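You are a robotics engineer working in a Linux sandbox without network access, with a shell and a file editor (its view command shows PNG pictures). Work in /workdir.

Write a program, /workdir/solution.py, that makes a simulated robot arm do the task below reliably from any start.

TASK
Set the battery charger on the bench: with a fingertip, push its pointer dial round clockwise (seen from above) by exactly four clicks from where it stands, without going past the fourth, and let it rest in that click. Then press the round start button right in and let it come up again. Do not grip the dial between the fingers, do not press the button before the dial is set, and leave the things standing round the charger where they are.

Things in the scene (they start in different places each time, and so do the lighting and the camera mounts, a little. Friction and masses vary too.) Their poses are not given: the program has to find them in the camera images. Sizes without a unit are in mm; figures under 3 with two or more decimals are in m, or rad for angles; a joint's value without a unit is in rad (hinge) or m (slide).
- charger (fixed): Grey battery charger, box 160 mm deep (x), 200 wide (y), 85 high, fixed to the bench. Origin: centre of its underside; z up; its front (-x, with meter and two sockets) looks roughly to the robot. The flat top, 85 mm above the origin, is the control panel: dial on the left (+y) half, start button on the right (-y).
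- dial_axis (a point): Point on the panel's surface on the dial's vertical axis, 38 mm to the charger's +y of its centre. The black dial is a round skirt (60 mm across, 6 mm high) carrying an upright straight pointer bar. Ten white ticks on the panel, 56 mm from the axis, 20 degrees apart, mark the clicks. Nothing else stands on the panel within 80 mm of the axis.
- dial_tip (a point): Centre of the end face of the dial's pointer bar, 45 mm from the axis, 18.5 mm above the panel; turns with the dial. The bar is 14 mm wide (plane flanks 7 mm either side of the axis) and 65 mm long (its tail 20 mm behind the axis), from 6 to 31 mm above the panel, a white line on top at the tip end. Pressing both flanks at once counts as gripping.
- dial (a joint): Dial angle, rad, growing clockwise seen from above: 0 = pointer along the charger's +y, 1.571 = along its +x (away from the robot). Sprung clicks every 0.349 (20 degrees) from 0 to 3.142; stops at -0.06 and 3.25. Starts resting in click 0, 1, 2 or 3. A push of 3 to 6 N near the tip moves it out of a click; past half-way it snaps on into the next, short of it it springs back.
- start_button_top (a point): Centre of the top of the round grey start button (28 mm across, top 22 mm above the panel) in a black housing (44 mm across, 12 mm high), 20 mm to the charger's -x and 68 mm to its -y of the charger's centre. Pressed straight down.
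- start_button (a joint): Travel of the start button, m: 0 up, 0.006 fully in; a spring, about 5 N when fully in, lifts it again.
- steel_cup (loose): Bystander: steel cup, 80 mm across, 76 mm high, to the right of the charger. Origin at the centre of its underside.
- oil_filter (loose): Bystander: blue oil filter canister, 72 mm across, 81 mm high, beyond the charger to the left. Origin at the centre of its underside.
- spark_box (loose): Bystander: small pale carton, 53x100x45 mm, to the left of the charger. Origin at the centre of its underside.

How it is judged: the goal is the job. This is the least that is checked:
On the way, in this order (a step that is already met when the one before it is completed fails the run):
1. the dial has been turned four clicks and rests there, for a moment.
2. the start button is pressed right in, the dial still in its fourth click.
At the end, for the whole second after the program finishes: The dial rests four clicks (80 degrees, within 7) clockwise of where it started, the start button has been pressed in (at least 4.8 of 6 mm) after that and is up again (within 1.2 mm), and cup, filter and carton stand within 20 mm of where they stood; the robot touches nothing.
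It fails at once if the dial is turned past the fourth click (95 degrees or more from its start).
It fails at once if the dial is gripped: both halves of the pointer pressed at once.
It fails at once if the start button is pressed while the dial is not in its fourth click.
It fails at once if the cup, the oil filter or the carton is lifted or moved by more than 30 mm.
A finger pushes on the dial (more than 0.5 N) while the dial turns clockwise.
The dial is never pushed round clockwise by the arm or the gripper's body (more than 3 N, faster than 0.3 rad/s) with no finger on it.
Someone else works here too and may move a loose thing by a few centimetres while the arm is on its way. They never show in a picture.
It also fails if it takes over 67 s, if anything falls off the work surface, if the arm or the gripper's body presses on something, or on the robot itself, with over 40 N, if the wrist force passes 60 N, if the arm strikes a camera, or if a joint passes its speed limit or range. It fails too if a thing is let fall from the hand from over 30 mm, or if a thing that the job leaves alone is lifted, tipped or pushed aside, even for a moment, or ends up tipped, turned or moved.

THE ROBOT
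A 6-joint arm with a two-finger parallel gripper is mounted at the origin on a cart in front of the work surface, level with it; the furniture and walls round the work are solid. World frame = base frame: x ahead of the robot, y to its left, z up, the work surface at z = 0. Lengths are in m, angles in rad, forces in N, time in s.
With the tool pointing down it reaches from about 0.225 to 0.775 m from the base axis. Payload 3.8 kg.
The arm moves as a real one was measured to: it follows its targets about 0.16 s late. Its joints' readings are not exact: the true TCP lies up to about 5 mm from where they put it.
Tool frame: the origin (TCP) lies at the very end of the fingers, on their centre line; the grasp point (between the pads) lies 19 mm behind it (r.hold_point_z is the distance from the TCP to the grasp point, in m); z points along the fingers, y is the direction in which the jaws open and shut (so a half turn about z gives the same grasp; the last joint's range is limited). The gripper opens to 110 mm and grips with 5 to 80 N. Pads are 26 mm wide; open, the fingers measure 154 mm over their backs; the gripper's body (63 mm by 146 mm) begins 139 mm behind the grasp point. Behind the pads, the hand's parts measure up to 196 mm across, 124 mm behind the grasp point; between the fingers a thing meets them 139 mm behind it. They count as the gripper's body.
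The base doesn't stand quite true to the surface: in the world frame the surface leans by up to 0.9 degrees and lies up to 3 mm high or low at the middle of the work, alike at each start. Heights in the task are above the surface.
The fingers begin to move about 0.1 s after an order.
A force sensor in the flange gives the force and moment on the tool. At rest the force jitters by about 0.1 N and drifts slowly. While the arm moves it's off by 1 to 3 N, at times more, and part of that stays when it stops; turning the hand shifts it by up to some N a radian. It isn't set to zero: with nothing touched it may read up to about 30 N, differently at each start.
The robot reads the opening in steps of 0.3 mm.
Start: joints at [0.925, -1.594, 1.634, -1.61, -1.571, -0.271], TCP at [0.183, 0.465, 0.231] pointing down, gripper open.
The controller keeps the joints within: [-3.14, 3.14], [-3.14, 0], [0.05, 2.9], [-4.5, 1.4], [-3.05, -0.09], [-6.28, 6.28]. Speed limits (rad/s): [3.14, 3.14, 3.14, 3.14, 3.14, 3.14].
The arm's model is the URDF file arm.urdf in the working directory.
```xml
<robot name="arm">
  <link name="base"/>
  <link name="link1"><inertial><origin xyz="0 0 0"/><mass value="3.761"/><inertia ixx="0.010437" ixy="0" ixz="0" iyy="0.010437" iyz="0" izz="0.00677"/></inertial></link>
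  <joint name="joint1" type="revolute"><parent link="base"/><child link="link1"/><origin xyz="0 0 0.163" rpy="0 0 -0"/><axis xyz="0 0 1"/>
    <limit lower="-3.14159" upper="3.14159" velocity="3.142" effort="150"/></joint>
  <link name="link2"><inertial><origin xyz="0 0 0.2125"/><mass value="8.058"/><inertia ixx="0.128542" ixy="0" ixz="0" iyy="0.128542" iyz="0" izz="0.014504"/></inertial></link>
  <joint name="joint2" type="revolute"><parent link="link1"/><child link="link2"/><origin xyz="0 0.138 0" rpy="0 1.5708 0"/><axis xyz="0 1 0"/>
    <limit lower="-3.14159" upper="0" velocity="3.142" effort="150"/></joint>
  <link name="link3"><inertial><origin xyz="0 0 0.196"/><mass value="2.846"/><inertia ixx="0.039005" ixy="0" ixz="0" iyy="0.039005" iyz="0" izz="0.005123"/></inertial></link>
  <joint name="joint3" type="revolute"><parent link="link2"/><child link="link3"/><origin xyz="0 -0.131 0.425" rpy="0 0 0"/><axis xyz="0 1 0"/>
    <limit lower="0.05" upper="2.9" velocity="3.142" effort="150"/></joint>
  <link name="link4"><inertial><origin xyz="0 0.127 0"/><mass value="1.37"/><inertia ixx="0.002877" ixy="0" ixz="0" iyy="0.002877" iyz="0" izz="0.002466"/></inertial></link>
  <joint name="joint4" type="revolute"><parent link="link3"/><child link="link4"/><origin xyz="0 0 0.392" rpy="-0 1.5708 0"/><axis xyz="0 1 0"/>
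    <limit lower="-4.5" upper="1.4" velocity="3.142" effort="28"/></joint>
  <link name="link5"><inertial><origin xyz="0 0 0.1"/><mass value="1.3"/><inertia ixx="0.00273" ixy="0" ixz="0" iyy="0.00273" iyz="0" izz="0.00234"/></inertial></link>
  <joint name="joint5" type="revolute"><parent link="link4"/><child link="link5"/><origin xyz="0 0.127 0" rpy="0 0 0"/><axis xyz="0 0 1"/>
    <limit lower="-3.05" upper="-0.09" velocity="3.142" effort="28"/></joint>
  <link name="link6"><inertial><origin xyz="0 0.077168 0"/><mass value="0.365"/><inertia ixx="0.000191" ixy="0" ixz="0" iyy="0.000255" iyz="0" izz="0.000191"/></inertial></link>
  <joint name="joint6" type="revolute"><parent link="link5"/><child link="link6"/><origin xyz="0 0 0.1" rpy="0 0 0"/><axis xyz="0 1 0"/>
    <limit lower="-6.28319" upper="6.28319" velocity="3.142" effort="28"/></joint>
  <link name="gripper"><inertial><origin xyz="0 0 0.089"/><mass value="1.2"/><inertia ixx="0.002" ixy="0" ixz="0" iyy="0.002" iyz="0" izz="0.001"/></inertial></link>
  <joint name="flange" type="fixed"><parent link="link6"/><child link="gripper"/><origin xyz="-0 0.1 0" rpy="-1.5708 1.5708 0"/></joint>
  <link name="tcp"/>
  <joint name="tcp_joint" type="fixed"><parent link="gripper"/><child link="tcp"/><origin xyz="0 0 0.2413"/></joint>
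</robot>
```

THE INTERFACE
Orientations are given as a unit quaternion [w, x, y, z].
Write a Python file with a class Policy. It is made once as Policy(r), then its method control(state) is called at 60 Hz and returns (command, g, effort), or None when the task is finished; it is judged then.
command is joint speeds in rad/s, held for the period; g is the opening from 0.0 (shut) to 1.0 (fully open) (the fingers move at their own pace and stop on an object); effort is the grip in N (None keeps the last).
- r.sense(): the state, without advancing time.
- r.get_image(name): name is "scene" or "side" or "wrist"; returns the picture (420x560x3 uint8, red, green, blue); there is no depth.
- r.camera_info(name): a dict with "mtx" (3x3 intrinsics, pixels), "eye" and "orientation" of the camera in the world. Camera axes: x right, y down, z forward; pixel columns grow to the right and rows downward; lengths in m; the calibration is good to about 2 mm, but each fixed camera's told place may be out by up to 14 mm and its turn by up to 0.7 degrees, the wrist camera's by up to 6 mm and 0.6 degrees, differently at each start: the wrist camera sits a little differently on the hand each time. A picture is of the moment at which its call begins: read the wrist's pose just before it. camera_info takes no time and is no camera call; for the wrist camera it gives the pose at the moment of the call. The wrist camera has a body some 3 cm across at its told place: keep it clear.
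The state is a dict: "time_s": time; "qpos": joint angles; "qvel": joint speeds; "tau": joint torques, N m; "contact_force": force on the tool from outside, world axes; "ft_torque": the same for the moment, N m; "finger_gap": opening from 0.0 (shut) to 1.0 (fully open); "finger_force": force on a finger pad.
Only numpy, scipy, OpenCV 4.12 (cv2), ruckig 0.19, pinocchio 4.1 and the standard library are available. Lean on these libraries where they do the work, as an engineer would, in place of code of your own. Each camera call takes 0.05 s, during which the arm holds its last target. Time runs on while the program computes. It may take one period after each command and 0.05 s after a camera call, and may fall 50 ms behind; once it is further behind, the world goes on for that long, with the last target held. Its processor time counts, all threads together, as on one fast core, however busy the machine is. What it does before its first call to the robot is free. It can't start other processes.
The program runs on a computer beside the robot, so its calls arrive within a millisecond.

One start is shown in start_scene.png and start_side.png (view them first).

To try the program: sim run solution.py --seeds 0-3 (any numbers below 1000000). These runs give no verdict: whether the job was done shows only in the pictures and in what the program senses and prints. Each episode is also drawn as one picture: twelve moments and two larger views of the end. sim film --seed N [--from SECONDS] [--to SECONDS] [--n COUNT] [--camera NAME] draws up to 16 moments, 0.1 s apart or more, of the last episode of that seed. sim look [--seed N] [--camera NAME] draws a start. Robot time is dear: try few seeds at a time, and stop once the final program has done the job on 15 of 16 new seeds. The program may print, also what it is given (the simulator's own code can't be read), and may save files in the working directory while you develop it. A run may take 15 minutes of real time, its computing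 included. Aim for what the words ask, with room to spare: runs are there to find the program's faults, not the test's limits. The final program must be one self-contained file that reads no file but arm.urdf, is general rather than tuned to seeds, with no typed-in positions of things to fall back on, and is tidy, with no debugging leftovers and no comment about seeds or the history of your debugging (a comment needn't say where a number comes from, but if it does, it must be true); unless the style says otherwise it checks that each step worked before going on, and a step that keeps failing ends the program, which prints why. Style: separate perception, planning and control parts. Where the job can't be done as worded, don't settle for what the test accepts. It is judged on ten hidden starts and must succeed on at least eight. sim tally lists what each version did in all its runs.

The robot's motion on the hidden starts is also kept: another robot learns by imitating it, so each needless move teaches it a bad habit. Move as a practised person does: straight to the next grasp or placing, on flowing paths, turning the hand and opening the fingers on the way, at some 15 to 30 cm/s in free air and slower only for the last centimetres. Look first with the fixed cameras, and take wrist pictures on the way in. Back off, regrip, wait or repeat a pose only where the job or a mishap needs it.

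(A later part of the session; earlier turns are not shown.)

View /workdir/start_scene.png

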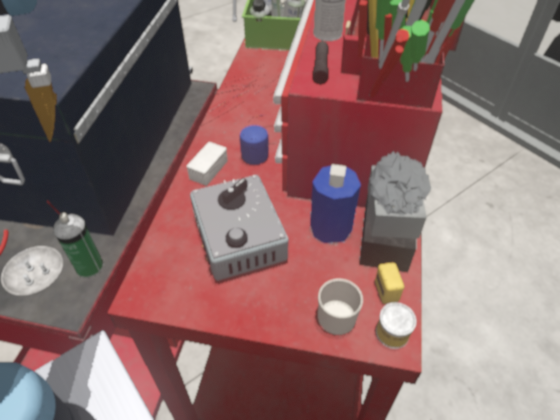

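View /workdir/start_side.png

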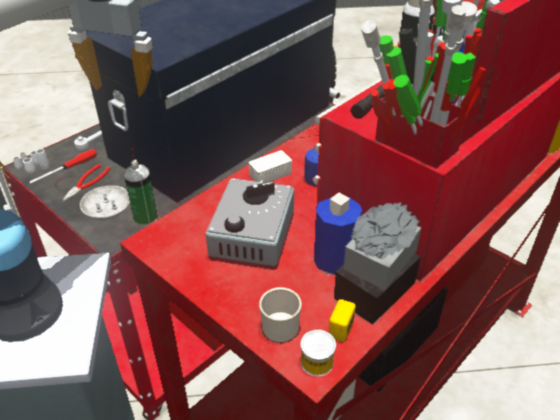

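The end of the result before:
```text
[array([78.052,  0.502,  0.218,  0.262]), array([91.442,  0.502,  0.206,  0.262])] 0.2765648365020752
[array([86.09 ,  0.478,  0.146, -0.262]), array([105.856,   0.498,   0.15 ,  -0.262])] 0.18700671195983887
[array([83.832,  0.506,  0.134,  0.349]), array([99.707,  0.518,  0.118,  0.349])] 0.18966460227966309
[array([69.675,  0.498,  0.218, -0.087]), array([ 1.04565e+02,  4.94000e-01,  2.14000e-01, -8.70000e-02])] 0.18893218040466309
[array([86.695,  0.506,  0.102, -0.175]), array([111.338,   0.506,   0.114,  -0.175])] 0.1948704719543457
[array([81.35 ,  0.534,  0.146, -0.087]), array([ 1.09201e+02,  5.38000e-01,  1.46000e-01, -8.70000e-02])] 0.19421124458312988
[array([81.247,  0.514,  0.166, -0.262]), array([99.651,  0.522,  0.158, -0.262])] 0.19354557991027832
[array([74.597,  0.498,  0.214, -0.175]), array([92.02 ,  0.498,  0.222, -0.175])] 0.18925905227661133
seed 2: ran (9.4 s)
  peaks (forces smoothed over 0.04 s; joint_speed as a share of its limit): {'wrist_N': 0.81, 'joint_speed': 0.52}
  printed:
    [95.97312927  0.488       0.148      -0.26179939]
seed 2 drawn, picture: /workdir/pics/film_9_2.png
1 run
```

```bash
cd /workdir; cat > dev/show.py <<'E'
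import pickle,glob,cv2,numpy as np
pics,log=pickle.load(open(sorted(glob.glob('data/ex_*'))[-1],'rb'))
w=[p[3][...,::-1] for p in pics if p[0]=='wrist']
cv2.imwrite('pics/w.png',cv2.resize(np.vstack([np.hstack(w[:3]),np.hstack(w[3:6])]),None,fx=1.15,fy=1.15))
cv2.imwrite('pics/w2.png',cv2.resize(w[-1],None,fx=3,fy=3,interpolation=cv2.INTER_CUBIC))
w=[p[3][...,::-1] for p in pics if p[0]!='wrist']
cv2.imwrite('pics/w3.png',cv2.resize(np.vstack([np.hstack(w[-4:-2]),np.hstack(w[-2:])]),None,fx=1.7,fy=1.7,interpolation=cv2.INTER_CUBIC))
for st,q in log[::12]: print(round(st['time_s'],3),(st['qpos']-q).round(4),st['contact_force'].round(1),round(st['finger_gap'],3),round(st['finger_force'],1))
E
python3 dev/show.py
```

View /workdir/pics/w.png

View /workdir/pics/w2.png

View /workdir/pics/w3.png

```text
0.0 [0. 0. 0. 0. 0. 0.] [ -0.3  -2.4 -10.1] 0.999 0.0
0.35 [ 0.0043  0.0027 -0.0019 -0.0008  0.      0.0127] [ -0.4  -2.5 -10.2] 0.999 0.0
0.55 [ 0.0225  0.0133 -0.0089 -0.0043  0.0001  0.0644] [-0.8 -1.9 -9.7] 0.999 0.0
0.75 [ 4.870e-02  2.590e-02 -1.610e-02 -9.700e-03  1.000e-04  1.368e-01] [ -0.4  -2.1 -10.7] 0.999 0.0
0.95 [ 7.490e-02  3.270e-02 -1.740e-02 -1.520e-02  1.000e-04  2.045e-01] [-0.8 -1.1 -9.7] 0.999 0.0
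1.15 [ 0.0927  0.0296 -0.0113 -0.0183  0.      0.2466] [-0.7 -1.9 -9.2] 0.999 0.0
1.35 [ 0.0951  0.0187 -0.0015 -0.0173 -0.      0.2499] [ -1.   -1.3 -11.1] 0.999 0.0
1.55 [ 0.0805  0.0067  0.0064 -0.0132 -0.      0.2124] [  0.1  -0.8 -10.7] 0.999 0.0
1.75 [ 5.430e-02 -3.000e-04  8.300e-03 -8.100e-03 -1.000e-04  1.453e-01] [ -0.1  -1.9 -10.7] 0.999 0.0
1.95 [ 0.0256 -0.0015  0.0051 -0.0037 -0.0001  0.07  ] [ -0.9  -0.5 -10.5] 0.999 0.0
2.15 [ 0.0054 -0.0004  0.0012 -0.0008 -0.0001  0.0155] [ -0.8  -0.9 -10.4] 0.999 0.0
2.35 [ 0.0005 -0.      0.0001 -0.0001 -0.      0.0016] [-1.   0.2 -9.9] 0.999 0.0
2.55 [ 0.      0.      0.     -0.     -0.      0.0001] [ -0.9  -0.1 -10.2] 0.999 0.0
2.9 [ 0.0016 -0.0007 -0.003   0.0063  0.0022  0.0157] [ -1.3   0.1 -10.3] 0.999 0.0
3.1 [ 0.0078 -0.0028 -0.0147  0.0305  0.0094  0.074 ] [ -0.9  -0.  -10.1] 0.999 0.0
3.3 [ 0.0172 -0.0042 -0.0297  0.0611  0.0134  0.142 ] [-1.1 -0.5 -9.3] 0.999 0.0
3.5 [ 0.0264 -0.0048 -0.0397  0.0822  0.0081  0.1837] [-1.4 -0.  -9.5] 0.999 0.0
3.7 [ 0.0297 -0.0058 -0.0377  0.0804 -0.0023  0.1772] [-1.7 -0.1 -9.5] 0.999 0.0
3.9 [ 0.0227 -0.0054 -0.0247  0.0551 -0.0072  0.1223] [-2.   0.5 -9.6] 0.999 0.0
4.1 [ 0.0092 -0.0024 -0.0092  0.0213 -0.004   0.0478] [ -1.6  -0.2 -10.2] 0.999 0.0
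4.3 [ 0.0012 -0.0003 -0.0012  0.003  -0.0006  0.0066] [-1.8  0.3 -9.9] 0.999 0.0
4.5 [ 0.0001 -0.     -0.0001  0.0003 -0.0001  0.0006] [-1.6  1.2 -9.4] 0.999 0.0
4.85 [-0.  0. -0.  0. -0.  0.] [-1.4  0.9 -9.5] 0.999 0.0
5.05 [-0.  0. -0.  0. -0. -0.] [-1.7  0.9 -9.2] 0.537 0.0
5.25 [-0. -0. -0.  0. -0. -0.] [-1.6  0.9 -9.3] 0.5 0.0
5.45 [-0. -0. -0.  0. -0. -0.] [-1.3  0.7 -9.4] 0.5 0.0
5.65 [-0.  0. -0.  0. -0.  0.] [-1.5  1.  -9.6] 0.5 0.0
5.9 [ 0. -0. -0.  0. -0.  0.] [-1.7  1.1 -9.3] 0.266 0.0
6.1 [-0. -0. -0.  0.  0.  0.] [-1.5  0.9 -9.2] 0.005 0.0
6.3 [-0. -0. -0.  0. -0.  0.] [-1.4  0.8 -9.5] 0.005 0.0
6.5 [-0. -0. -0.  0. -0.  0.] [-1.7  0.7 -9.6] 0.005 0.0
6.85 [-0.0012 -0.0013 -0.0013  0.0026  0.0003 -0.0012] [-1.5  0.6 -9. ] 0.005 0.0
7.05 [-0.0159 -0.0181 -0.0162  0.0334  0.003  -0.0155] [-2.4 -0.2 -8.9] 0.005 0.0
7.25 [-0.0253 -0.0332 -0.0232  0.0551  0.0049 -0.0247] [-2.9 -0.2 -9.3] 0.005 0.0
7.45 [-0.0143 -0.0207 -0.0117  0.0324  0.0029 -0.0141] [ -2.1   0.3 -10.8] 0.005 0.0
7.65 [-0.002  -0.003  -0.0016  0.005   0.0004 -0.0021] [ -2.4  -0.  -10.4] 0.005 0.0
7.85 [-0.0002 -0.0003 -0.0002  0.0005  0.0001 -0.0002] [ -2.3   0.2 -10.2] 0.005 0.0
```

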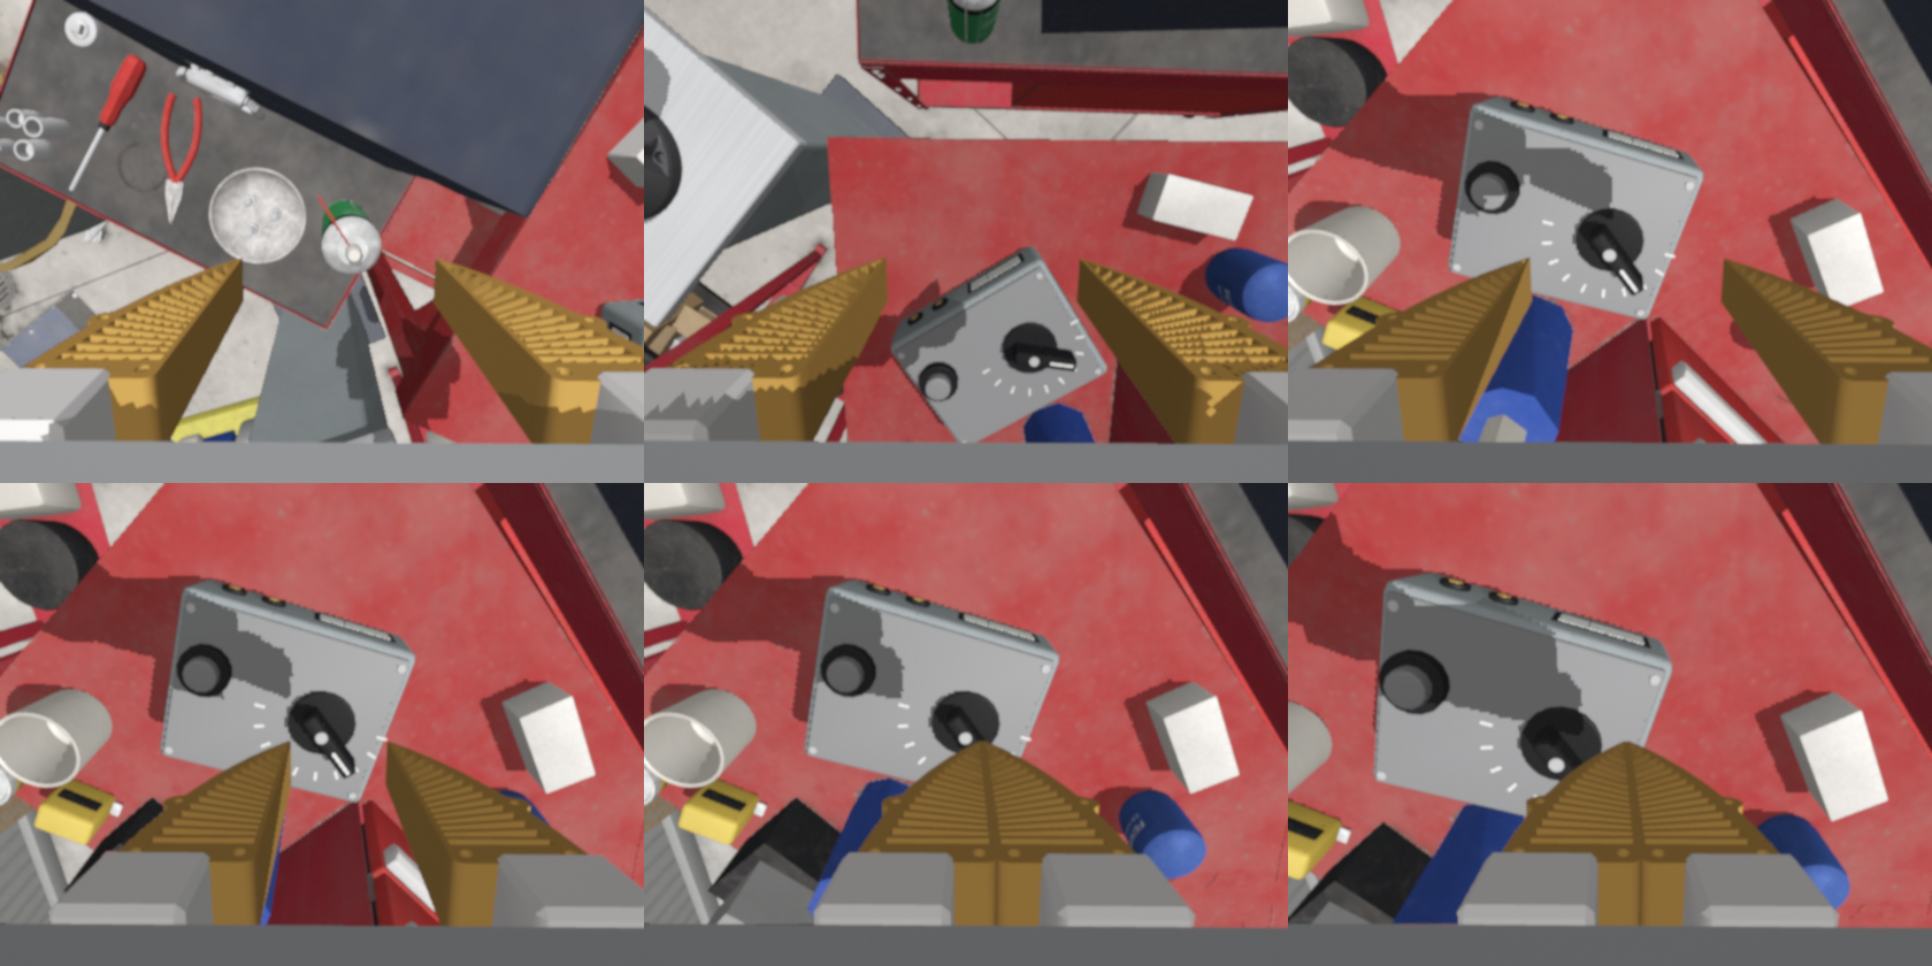

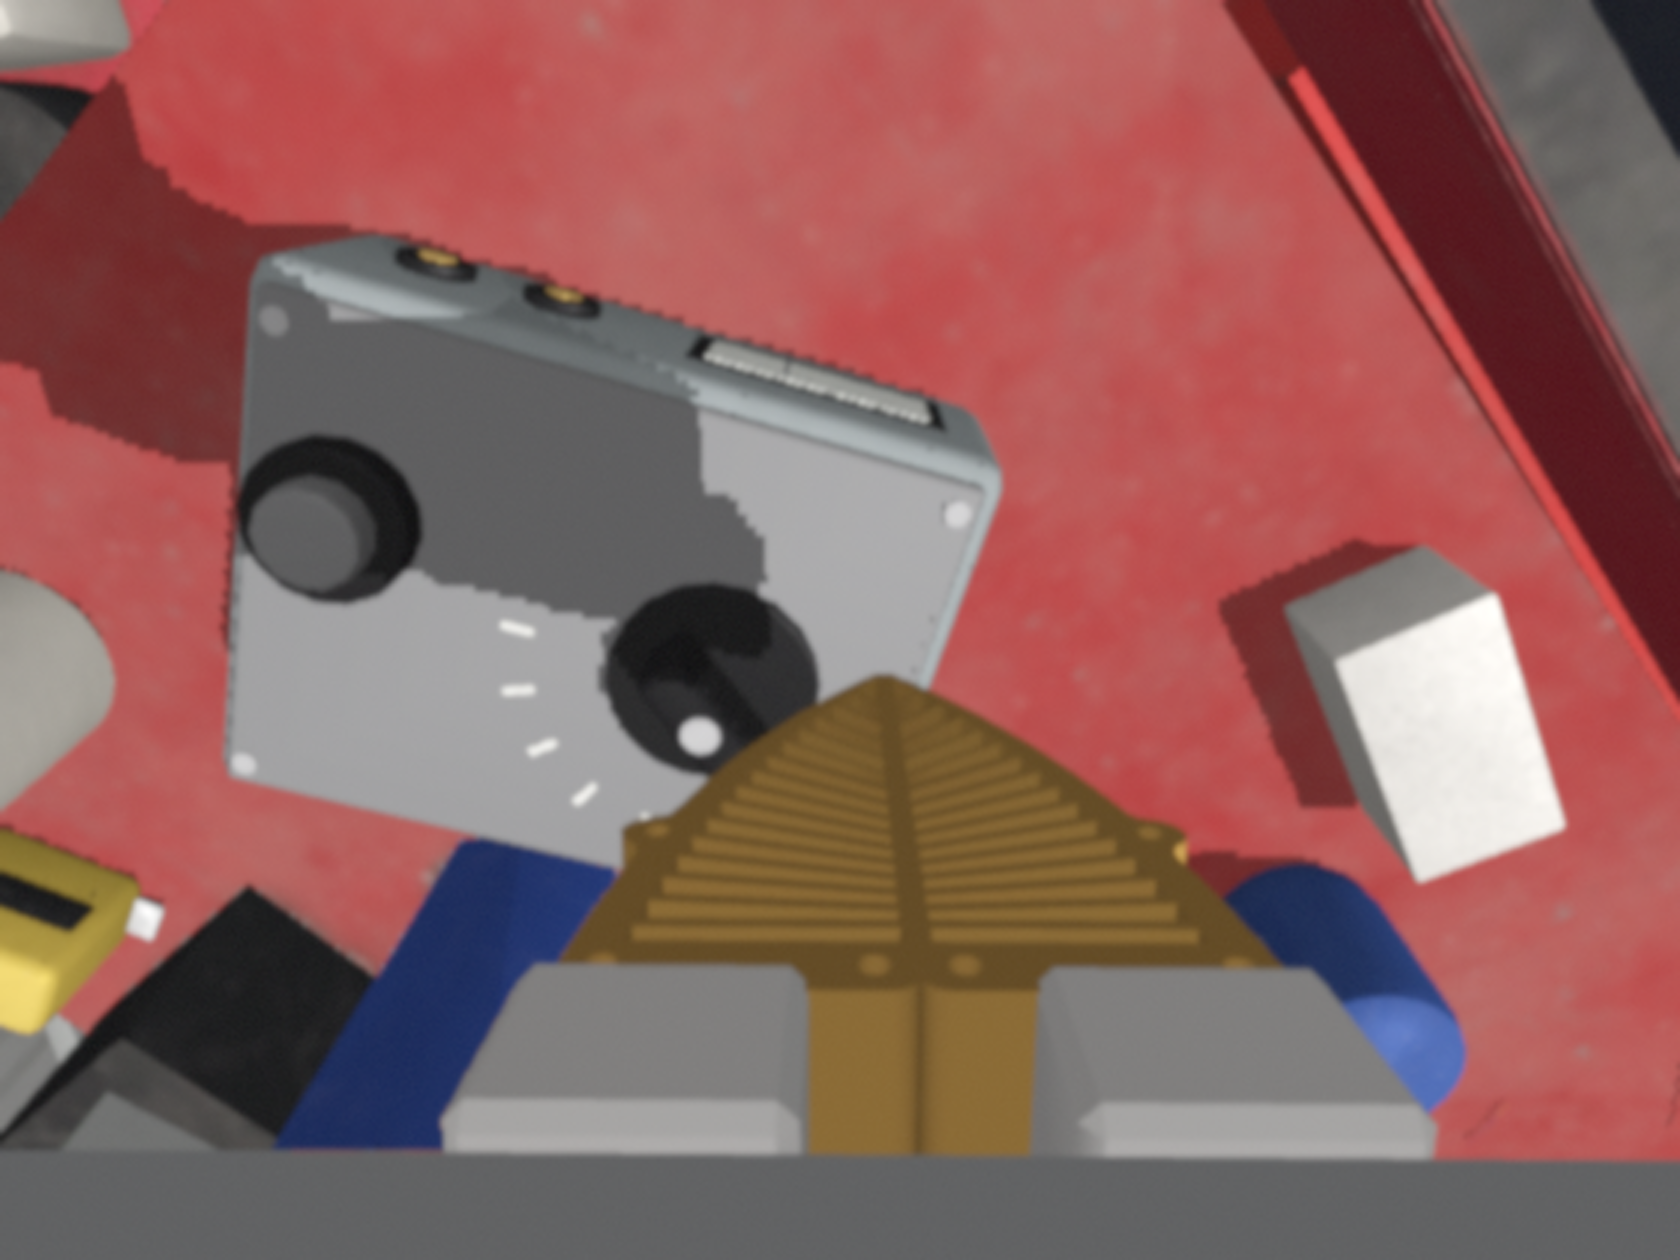

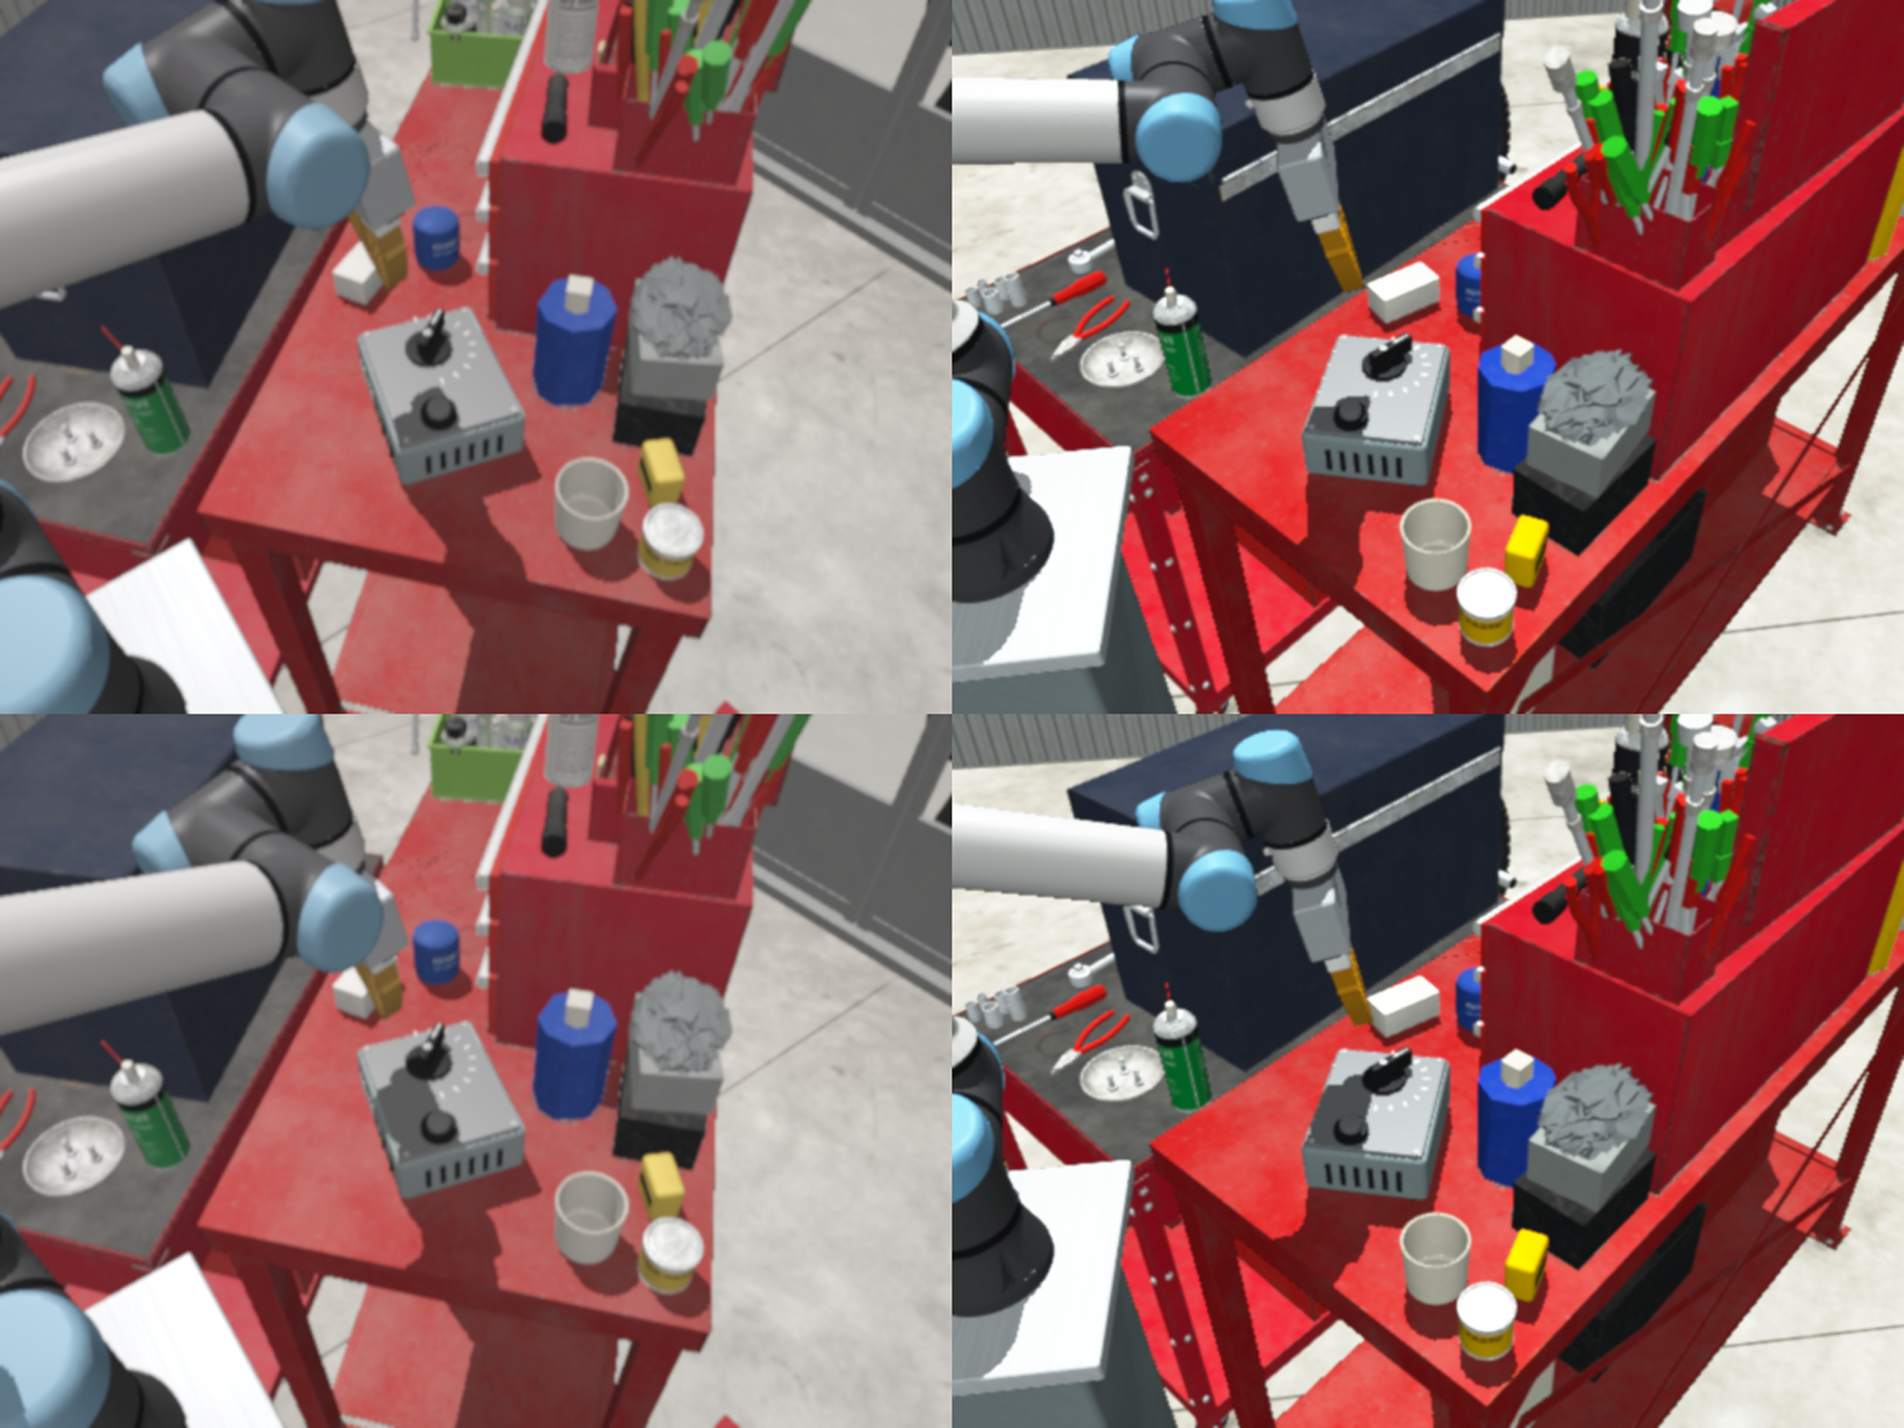

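```bash
cd /workdir; cat > dev/tips.py <<'E'
import numpy as np, cv2, pickle, glob
rows=[]
for f in sorted(glob.glob('data/start*')):
    im=pickle.load(open(f,'rb'))['wrist'][1]
    a=np.hstack([im[200:290,165:235],im[200:290,350:420]])
    a=cv2.resize(a,None,fx=3.3,fy=3.3,interpolation=cv2.INTER_CUBIC).astype('f4')
    s=(a[...,1]-a[...,2])/(a[...,0]+10)
    rows.append(np.vstack([a[...,::-1],np.dstack([s*600]*3)]))
cv2.imwrite('pics/t.png',np.vstack([np.hstack(rows[:4]),np.hstack(rows[4:])]).clip(0,255).astype('u1'))
pics,log=pickle.load(open(sorted(glob.glob('data/ex_*'))[-1],'rb'))
w=[p for p in pics if p[0]=='wrist']
cv2.imwrite('pics/w2.png',cv2.resize(w[2][3][60:400,100:420,::-1],None,fx=4,fy=4,interpolation=cv2.INTER_CUBIC))
E
python3 dev/tips.py
```

View /workdir/pics/t.png

View /workdir/pics/w2.png

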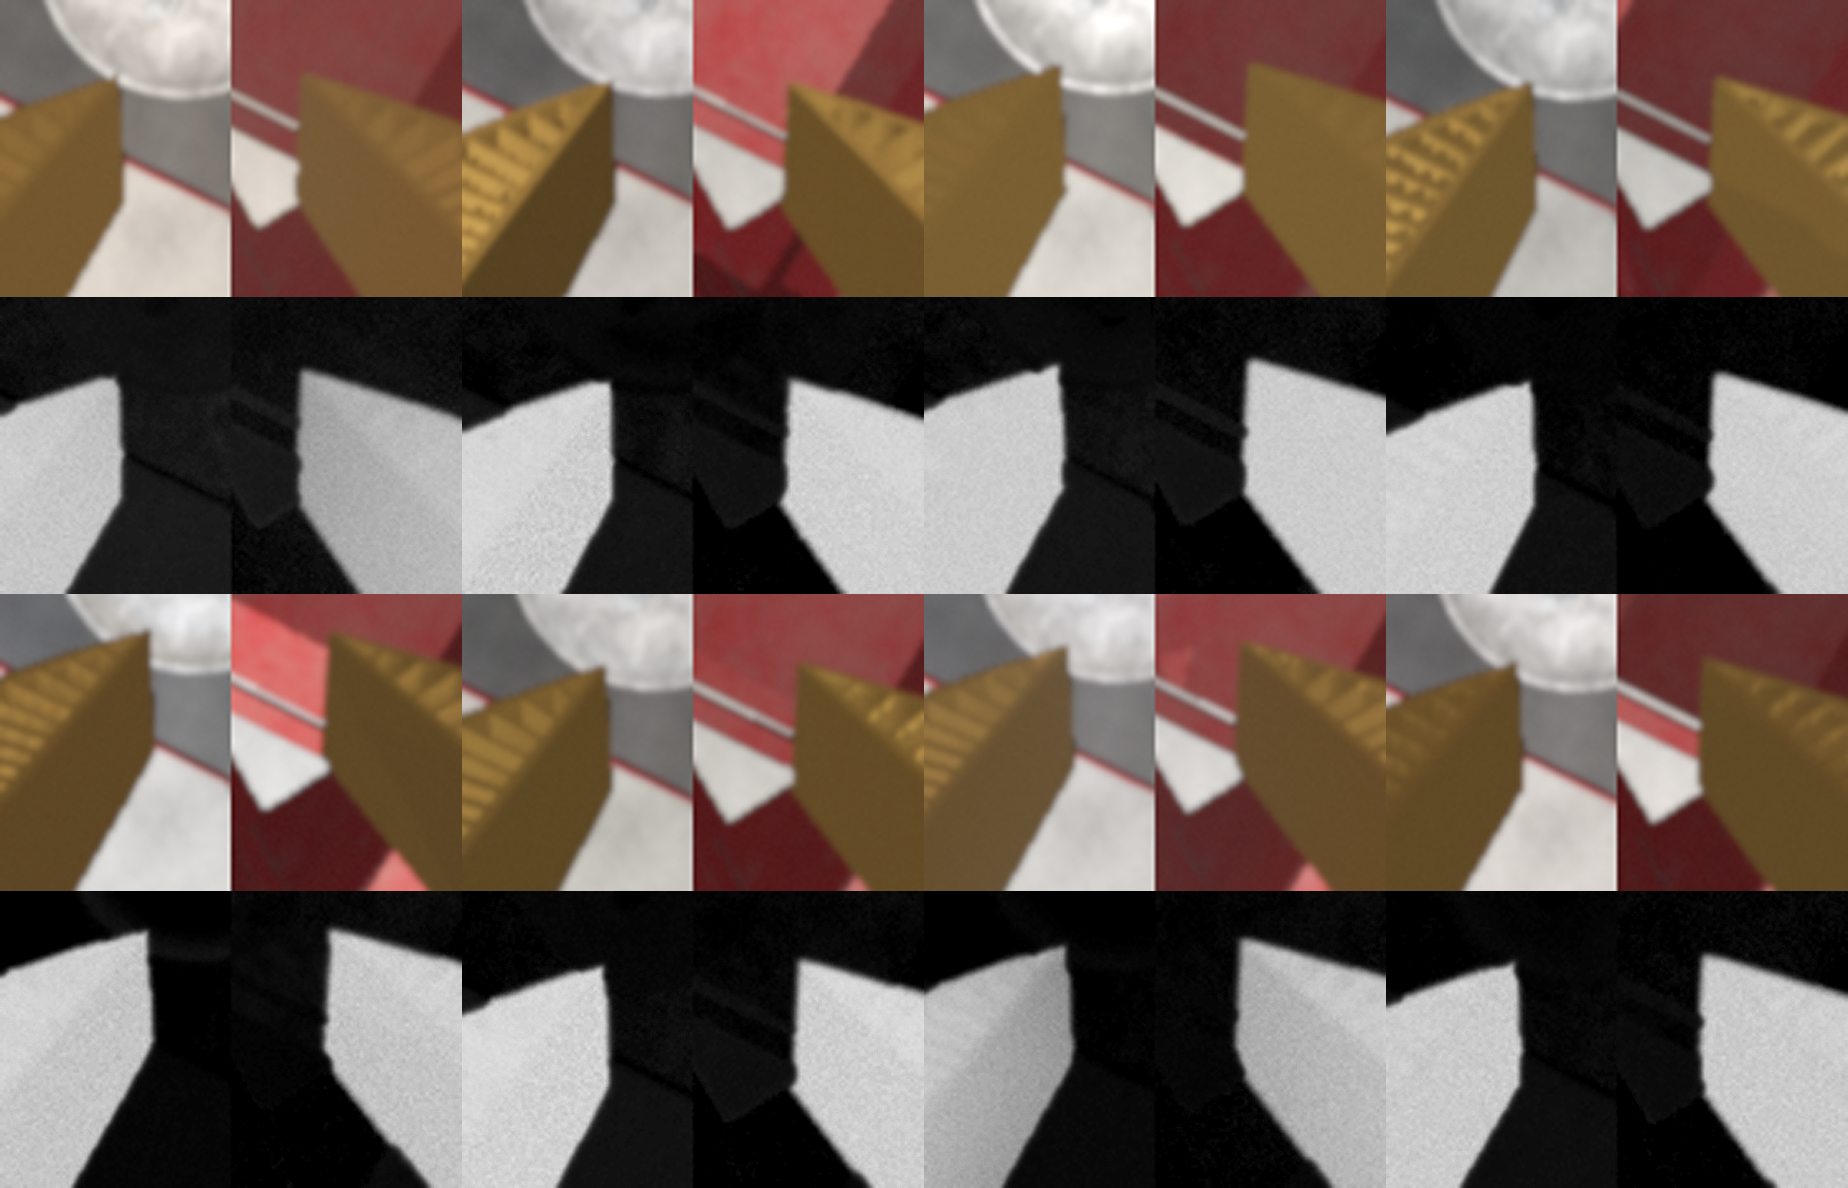

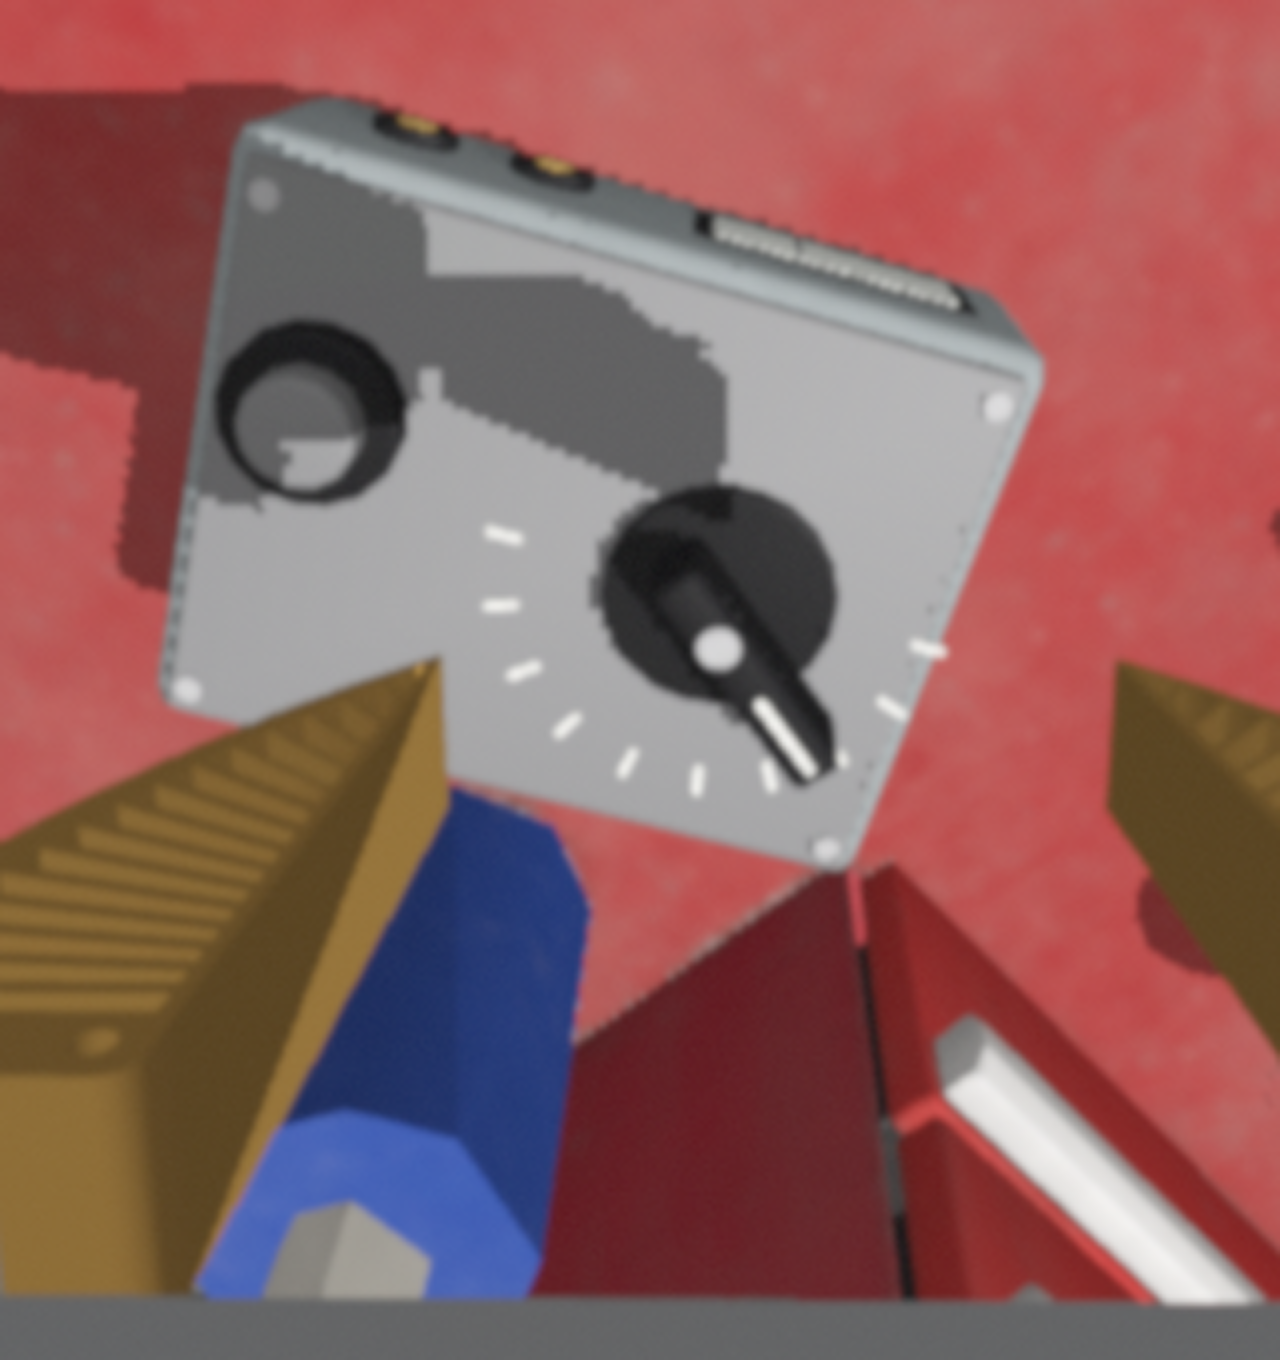

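```bash
cd /workdir; cat > dev/p1.py <<'E'
"""Set the battery charger: push its dial four clicks clockwise, then press the start button.

The shut fingers are used as one fingertip. The fixed cameras find the charger, wrist pictures
taken on the way in place it relative to the fingertips, and the hand turns with the dial so that
the same flat side of the fingertip stays on the pointer's flank.

Parts: perception (pictures to poses), planning (poses to paths), control (paths to joint speeds),
and Policy, which runs the job and checks each step.
"""
from dataclasses import dataclass

import cv2
import numpy as np
import pinocchio as pin
import ruckig
from scipy.optimize import least_squares
from scipy.spatial.transform import Rotation

cv2.setNumThreads(1)

DT = 1 / 60
UP = np.array([0.0, 0.0, 1.0])

# The charger, in the panel frame: the charger's axes, origin at the centre of its top.
PANEL_HEIGHT = 0.085
PANEL_HALF_SIZE = np.array([0.080, 0.100])
DIAL_AXIS = np.array([0.0, 0.038, 0.0])
SKIRT_RADIUS = 0.030
BAR_HALF_WIDTH = 0.007
BAR_TOP = 0.031
TICK_RADIUS = 0.056
CLICK = np.radians(20)
CLICKS_TO_TURN = 4
LAST_START_CLICK = 3
BUTTON_TOP = np.array([-0.020, -0.068, 0.022])
BUTTON_TRAVEL = 0.006
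HOUSING_RADIUS = 0.022
SCREWS = np.array([[x, y, 0.001] for x in (-0.068, 0.068) for y in (-0.088, 0.088)])

# The gripper.
FULL_OPENING = 0.110
PAD_HALF_WIDTH = 0.013


class JobError(Exception):
    """A step has failed for good; the message says why."""


def along_pointer(angle):
    """Direction of the pointer in the panel frame at a dial angle (or an array of them)."""
    return np.stack([np.sin(angle), np.cos(angle), np.zeros_like(angle)], axis=-1)


def across_pointer(angle):
    """Direction in which the pointer's tip moves as the dial turns clockwise."""
    return along_pointer(angle + np.pi / 2)


@dataclass
class Panel:
    """Pose of the charger's control panel in the world."""
    origin: np.ndarray
    yaw: float

    @property
    def rotation(self):
        return pin.exp3(self.yaw * UP)

    def to_world(self, points):
        return self.origin + points @ self.rotation.T


# ------------------------------------------------------------------------------------ perception

MARKS = np.vstack([DIAL_AXIS + TICK_RADIUS * along_pointer(CLICK * np.arange(10)), SCREWS])


class View:
    """A picture together with the camera that took it."""

    def __init__(self, info, image):
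        self.image = image
        self.mtx = np.asarray(info["mtx"], float)
        self.eye = np.array(info["eye"], float)
        self.rotation = Rotation.from_quat(np.roll(info["orientation"], -1)).as_matrix()

    def project(self, points):
        rays = (points - self.eye) @ self.rotation @ self.mtx.T
        return rays[..., :2] / rays[..., 2:]

    def on_plane(self, pixels, height):
        """World points at which the pixels' rays meet a level plane."""
        rays = np.c_[pixels, np.ones(len(pixels))] @ np.linalg.inv(self.mtx).T @ self.rotation.T
        return self.eye + rays * (height - self.eye[2]) / rays[:, 2:]

    def sample(self, points):
        """Colours seen at a two-dimensional array of world points."""
        pixels = self.project(points).astype(np.float32)
        return cv2.remap(self.image, pixels, None, cv2.INTER_LINEAR).astype(np.float32)


def panel_template(yaw, step):
    """Filter for a plan view: a pale rectangle with two black discs and a darker surround."""
    axis = np.arange(-round(0.15 / step), round(0.15 / step) + 1) * step
    points = np.stack(np.meshgrid(axis, axis, indexing="ij"), -1) @ pin.exp3(yaw * UP)[:2, :2]
    inside = np.all(np.abs(points) < PANEL_HALF_SIZE, axis=-1)
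    surround = np.all(np.abs(points) < PANEL_HALF_SIZE + 0.015, axis=-1) & ~inside
    black = ((np.linalg.norm(points - DIAL_AXIS[:2], axis=-1) < SKIRT_RADIUS)
             | (np.linalg.norm(points - BUTTON_TOP[:2], axis=-1) < HOUSING_RADIUS))
    pale = inside & ~black
    weights = pale / pale.sum() - 0.65 * black / black.sum() - 0.35 * surround / surround.sum()
    return weights.astype(np.float32)


class PanelSearch:
    """Finds the panel anywhere within reach in a fixed camera's picture."""
    STEP = 0.005
    MIN_CONTRAST = 35

    def __init__(self):
        xs, ys = np.arange(0.15, 0.9, self.STEP), np.arange(-0.55, 0.55, self.STEP)
        self.grid = np.stack(np.meshgrid(xs, ys, [PANEL_HEIGHT], indexing="ij"), -1)[:, :, 0]
        self.yaws = np.radians(np.arange(-60, 61, 6))
        self.templates = [panel_template(yaw, self.STEP) for yaw in self.yaws]

    def find(self, view):
        """The best matching pose, or None if nothing looks like the panel."""
        colours = view.sample(self.grid)
        low, high = colours.min(axis=2), colours.max(axis=2)
        paleness = np.clip(low - 0.5 * (high - low), 0, 170)
        scores = np.array([cv2.filter2D(paleness, -1, template) for template in self.templates])
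        turn, row, column = np.unravel_index(scores.argmax(), scores.shape)
        if scores.max() < self.MIN_CONTRAST:
            return None
        return Panel(self.grid[row, column], self.yaws[turn])


def bright_spots(view):
    """Pixel centres of the small patches that are brighter than what surrounds them."""
    grey = cv2.GaussianBlur(cv2.cvtColor(view.image, cv2.COLOR_RGB2GRAY).astype(np.float32), (0, 0), 0.7)
    level = np.log(grey + 10)
    excess = cv2.morphologyEx(level, cv2.MORPH_TOPHAT, np.ones((11, 11), np.uint8))
    peak = cv2.dilate(excess, np.ones((7, 7), np.uint8))
    mask = (excess > 0.05) & (excess > 0.5 * peak)
    _, _, stats, centres = cv2.connectedComponentsWithStats(mask.astype(np.uint8))
    size = np.maximum(stats[:, cv2.CC_STAT_WIDTH], stats[:, cv2.CC_STAT_HEIGHT])
    return centres[(stats[:, cv2.CC_STAT_AREA] >= 4) & (size <= 18)]


def align_marks(spots, guess):
    """The pose near the guess that lays most ticks and screws on spots (given as world points)."""
    best_score, best = 0.0, guess
    for turn in np.radians(np.arange(-8, 9, 2)):
        marks = Panel(guess.origin, guess.yaw + turn).to_world(MARKS)
        offsets = (spots[:, None] - marks[None]).reshape(-1, 3)[:, :2]
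        offsets = offsets[np.linalg.norm(offsets, axis=1) < 0.035]
        if len(offsets):
            gaps = np.linalg.norm(offsets[:, None] - offsets[None], axis=-1)
            scores = np.clip(1 - (gaps / 0.005) ** 2, 0, None).sum(axis=1)
            if scores.max() > best_score:
                best_score = scores.max()
                best = Panel(guess.origin + np.r_[offsets[scores.argmax()], 0], guess.yaw + turn)
    return best


def fit_panel(view, guess):
    """Refine the panel's pose on its ticks and corner screws; None if too few of them show."""
    pixels = bright_spots(view)
    spots = view.on_plane(pixels, guess.origin[2])
    near = np.linalg.norm(spots - guess.origin, axis=1) < 0.16
    if not near.any():
        return None
    pixels, panel = pixels[near], align_marks(spots[near], guess)

    def errors(pose, marks, seen):
        misfit = view.project(Panel(pose[:3], pose[3]).to_world(marks)) - seen
        return np.r_[misfit.ravel(), (pose[2] - guess.origin[2]) / 0.02]

    for gate in (5.0, 2.5, 1.5):
        gaps = np.linalg.norm(view.project(panel.to_world(MARKS))[:, None] - pixels[None], axis=-1)
        found = gaps.min(axis=1) < gate
        if found.sum() < 6:
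            return None
        fit = least_squares(errors, np.r_[panel.origin, panel.yaw], loss="soft_l1", f_scale=0.4,
                            x_scale=[1, 1, 1, 10], xtol=1e-4, max_nfev=12,
                            args=(MARKS[found], pixels[gaps.argmin(axis=1)[found]]))
        panel = Panel(fit.x[:3], fit.x[3])
    return panel


def read_dial(view, panel):
    """Dial angle from the white line on the black bar; None if the line does not show."""
    angles = np.radians(np.arange(-10, 190, 0.5))
    radii = np.linspace(0.022, 0.040, 10)
    line = DIAL_AXIS + BAR_TOP * UP + radii[None, :, None] * along_pointer(angles)[:, None]
    side = 0.0045 * across_pointer(angles)[:, None]
    centre, left, right = (np.log(view.sample(panel.to_world(line + k * side)).min(axis=2) + 10)
                           for k in (0, -1, 1))
    contrast = (centre - (left + right) / 2).mean(axis=1)
    if contrast.max() < 0.35:
        return None
    top = (contrast > 0.6 * contrast.max()) & (np.abs(angles - angles[contrast.argmax()]) < CLICK / 2)
    return float(np.average(angles[top], weights=contrast[top]))


def fingertip_pixels(view, expected, inward):
    """Column of an open finger's tip edge, at its middle, and row of its corner nearest the camera.

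    expected is where that corner should appear; inward is +1 if the gap lies to its right, else -1.
    """
    zoom = 4
    left, top = np.round(expected).astype(int) - (30, 25)
    patch = cv2.resize(view.image[top:top + 85, left:left + 60].astype(np.float32), None, fx=zoom, fy=zoom)
    red, green, blue = np.moveaxis(patch, -1, 0)
    ochre = ((green - blue) / (red + 10) > 0.16).astype(np.uint8)
    count, labels, stats, _ = cv2.connectedComponentsWithStats(ochre)
    if count < 2 or stats[1:, cv2.CC_STAT_AREA].max() < 200 * zoom ** 2:
        raise JobError("the fingertips do not show in the wrist picture")
    rows, columns = np.nonzero(labels == 1 + stats[1:, cv2.CC_STAT_AREA].argmax())
    corner = rows[np.argmax(0.7 * inward * columns - rows)]
    edge = np.median([inward * (inward * columns[rows == corner + zoom * k]).max() for k in range(8, 29, 2)])
    return (np.array([edge, corner]) + 0.5) / zoom - 0.5 + (left, top)


def wrist_camera_shift(view, tool, opening):
    """Correction to the wrist camera's told place, in the tool frame, from the open fingertips."""
    corners = np.array([[-PAD_HALF_WIDTH, side * opening / 2, 0] for side in (1, -1)])
    middles = corners * (0, 1, 1)

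    def predicted(shift):
        at_middle, at_corner = (view.project(tool.translation + (points - shift) @ tool.rotation.T)
                                for points in (middles, corners))
        return np.c_[at_middle[:, 0], at_corner[:, 1]]

    expected = predicted(np.zeros(3))
    seen = np.array([fingertip_pixels(view, pixel, np.sign(other[0] - pixel[0]))
                     for pixel, other in zip(expected, expected[::-1])])
    return least_squares(lambda shift: (predicted(shift) - seen).ravel(), np.zeros(3)).x

E
cat > dev/t1.py <<'E'
import sys,pickle,glob,time;sys.path.insert(0,'dev')
from p1 import *
np.set_printoptions(precision=4,suppress=True,linewidth=150)
m=pin.buildModelFromUrdf('arm.urdf');dd=m.createData()
def fk(q): pin.framesForwardKinematics(m,dd,q);return dd.oMf[m.getFrameId('tcp')].copy()
S=PanelSearch()
for f in sorted(glob.glob('data/start*')):
    d=pickle.load(open(f,'rb'))
    print('shift',wrist_camera_shift(View(*d['wrist']),fk(d['state']['qpos']),.11)*1e3)
    for n in ('scene','side'):
        t=time.time();v=View(*d[n]);p=S.find(v);t1=time.time();p2=fit_panel(v,p);a=read_dial(v,p2 or p)
        print('  ',p,p2,a and round(np.degrees(a),1),round(t1-t,3),round(time.time()-t1,3))
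pics,log=pickle.load(open(sorted(glob.glob('data/ex_*'))[-1],'rb'))
w=[p for p in pics if p[0]=='wrist']
sh=wrist_camera_shift(View(*w[0][2:]),fk(w[0][1]['qpos']),.11);print(sh,wrist_camera_shift(View(*w[2][2:]),fk(w[2][1]['qpos']),.11),wrist_camera_shift(View(*w[3][2:]),fk(w[3][1]['qpos']),.055))
g=Panel(np.array([.488,.148,.085]),-.26);V=[]
for p in w[1:]:
    v=View(*p[2:]);v.eye+=fk(p[1]['qpos']).rotation@sh;V.append(v)
    pn=fit_panel(v,g);print(pn, pn and read_dial(v,pn) and np.degrees(read_dial(v,pn)))
    if pn:
        s=(v.on_plane(bright_spots(v),pn.origin[2])-pn.origin)@pn.rotation
        print((s[(abs(abs(s[:,0])-.068)<.007)&(abs(abs(s[:,1])-.088)<.007)][:,:2]*1e3).round(1).tolist())
v=V[1]
for nm,u in (('chest foot',(100+845/4,60+872/4)),('drawer foot',(100+890/4,60+865/4))): print(nm,v.on_plane(np.array([u]),0))
for z in (.05,.08,.1,.15): print(z,v.on_plane(np.array([(100+945/4,60+1050/4)]),z))
E
python3 dev/t1.py
```

```text
shift [-3.6209 -4.5739  3.4319]
   Panel(origin=array([0.505, 0.22 , 0.085]), yaw=np.float64(0.3141592653589793)) Panel(origin=array([0.5045, 0.22  , 0.0909]), yaw=np.float64(0.3266421301738749)) None 0.067 0.022
   Panel(origin=array([0.505, 0.21 , 0.085]), yaw=np.float64(0.3141592653589793)) Panel(origin=array([0.5053, 0.2129, 0.0833]), yaw=np.float64(0.3154105238023031)) 20.9 0.059 0.021
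shift [-5.344  0.777  2.072]
   Panel(origin=array([0.48 , 0.15 , 0.085]), yaw=np.float64(-0.3141592653589793)) Panel(origin=array([0.4741, 0.14  , 0.0988]), yaw=np.float64(-0.27379331508178956)) 43.5 0.062 0.021
   Panel(origin=array([0.5  , 0.155, 0.085]), yaw=np.float64(-0.20943951023931956)) Panel(origin=array([0.4961, 0.1502, 0.0903]), yaw=np.float64(-0.2947640124798732)) 41.4 0.067 0.023
shift [-1.1767 -0.6823  3.5794]
   Panel(origin=array([0.51 , 0.135, 0.085]), yaw=np.float64(0.3141592653589793)) Panel(origin=array([0.5171, 0.1481, 0.0716]), yaw=np.float64(0.3386980527353276)) 16.0 0.059 0.023
   Panel(origin=array([0.52 , 0.125, 0.085]), yaw=np.float64(0.3141592653589793)) Panel(origin=array([0.5216, 0.1388, 0.0755]), yaw=np.float64(0.3372723514729386)) 20.3 0.057 0.017
shift [-4.3361  0.5617  3.2433]
   Panel(origin=array([0.5  , 0.22 , 0.085]), yaw=np.float64(-0.10471975511965978)) Panel(origin=array([0.5046, 0.226 , 0.083 ]), yaw=np.float64(-0.11207627208071695)) 39.3 0.057 0.019
   Panel(origin=array([0.495, 0.22 , 0.085]), yaw=np.float64(-0.10471975511965978)) Panel(origin=array([0.4931, 0.2253, 0.0797]), yaw=np.float64(-0.10860845349159357)) 41.7 0.058 0.017
shift [3.3479 1.2432 0.8601]
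   Panel(origin=array([0.51 , 0.105, 0.085]), yaw=np.float64(-0.20943951023931956)) Panel(origin=array([0.5142, 0.1098, 0.0812]), yaw=np.float64(-0.14913390915487248)) 61.8 0.057 0.019
   Panel(origin=array([0.505, 0.12 , 0.085]), yaw=np.float64(-0.10471975511965978)) Panel(origin=array([0.5049, 0.117 , 0.0876]), yaw=np.float64(-0.1778310624253718)) 59.3 0.057 0.019
shift [-1.6507  1.1442  6.3845]
   Panel(origin=array([0.535, 0.15 , 0.085]), yaw=np.float64(-0.10471975511965978)) Panel(origin=array([0.5342, 0.146 , 0.0906]), yaw=np.float64(-0.07802043204057098)) 20.0 0.057 0.02
   Panel(origin=array([0.54 , 0.15 , 0.085]), yaw=np.float64(-0.10471975511965978)) Panel(origin=array([0.5398, 0.1498, 0.0874]), yaw=np.float64(-0.10714855211026895)) 19.8 0.057 0.017
shift [ 0.1523 -0.5409 -1.6042]
   Panel(origin=array([0.515, 0.17 , 0.085]), yaw=np.float64(-0.3141592653589793)) Panel(origin=array([0.52  , 0.172 , 0.0857]), yaw=np.float64(-0.29115222524251627)) 39.7 0.057 0.015
   Panel(origin=array([0.52 , 0.16 , 0.085]), yaw=np.float64(-0.3141592653589793)) Panel(origin=array([0.5195, 0.1605, 0.0883]), yaw=np.float64(-0.30506128721874365)) 40.7 0.057 0.018
shift [-1.4754 -1.9241  3.9892]
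   Panel(origin=array([0.5  , 0.22 , 0.085]), yaw=np.float64(-0.20943951023931956)) Panel(origin=array([0.5072, 0.2267, 0.0779]), yaw=np.float64(-0.1963876428058971)) 19.3 0.058 0.021
   Panel(origin=array([0.5  , 0.225, 0.085]), yaw=np.float64(-0.20943951023931956)) Panel(origin=array([0.4994, 0.2292, 0.0858]), yaw=np.float64(-0.20170682718517607)) None 0.06 0.03
[-0.0053  0.0008  0.0021] [-0.0054  0.0009  0.0017] [-0.0052  0.0008  0.0027]
Panel(origin=array([0.4891, 0.138 , 0.078 ]), yaw=np.float64(-0.28352405958166343)) 39.25468854311693
[[-66.1, 88.4], [-66.7, -89.2], [67.1, 88.3], [64.8, -87.8]]
Panel(origin=array([0.487 , 0.1384, 0.0808]), yaw=np.float64(-0.28427624079685604)) 39.98090096564292
[[-71.2, -94.2], [-65.5, -88.0], [-65.7, 88.6], [66.3, -88.7], [67.1, 88.4]]
Panel(origin=array([0.4868, 0.1386, 0.0807]), yaw=np.float64(-0.2888419149804139)) 40.02485777824015
[[-70.4, -94.7], [-64.8, -88.5], [-65.8, 88.2], [67.0, -88.6], [67.0, 88.5]]
None None
None None
chest foot [[0.6417 0.2185 0.    ]]
drawer foot [[ 0.6387  0.234  -0.    ]]
0.05 [[0.6753 0.2481 0.05  ]]
0.08 [[0.6479 0.242  0.08  ]]
0.1 [[0.6295 0.238  0.1   ]]
0.15 [[0.5838 0.2278 0.15  ]]
```

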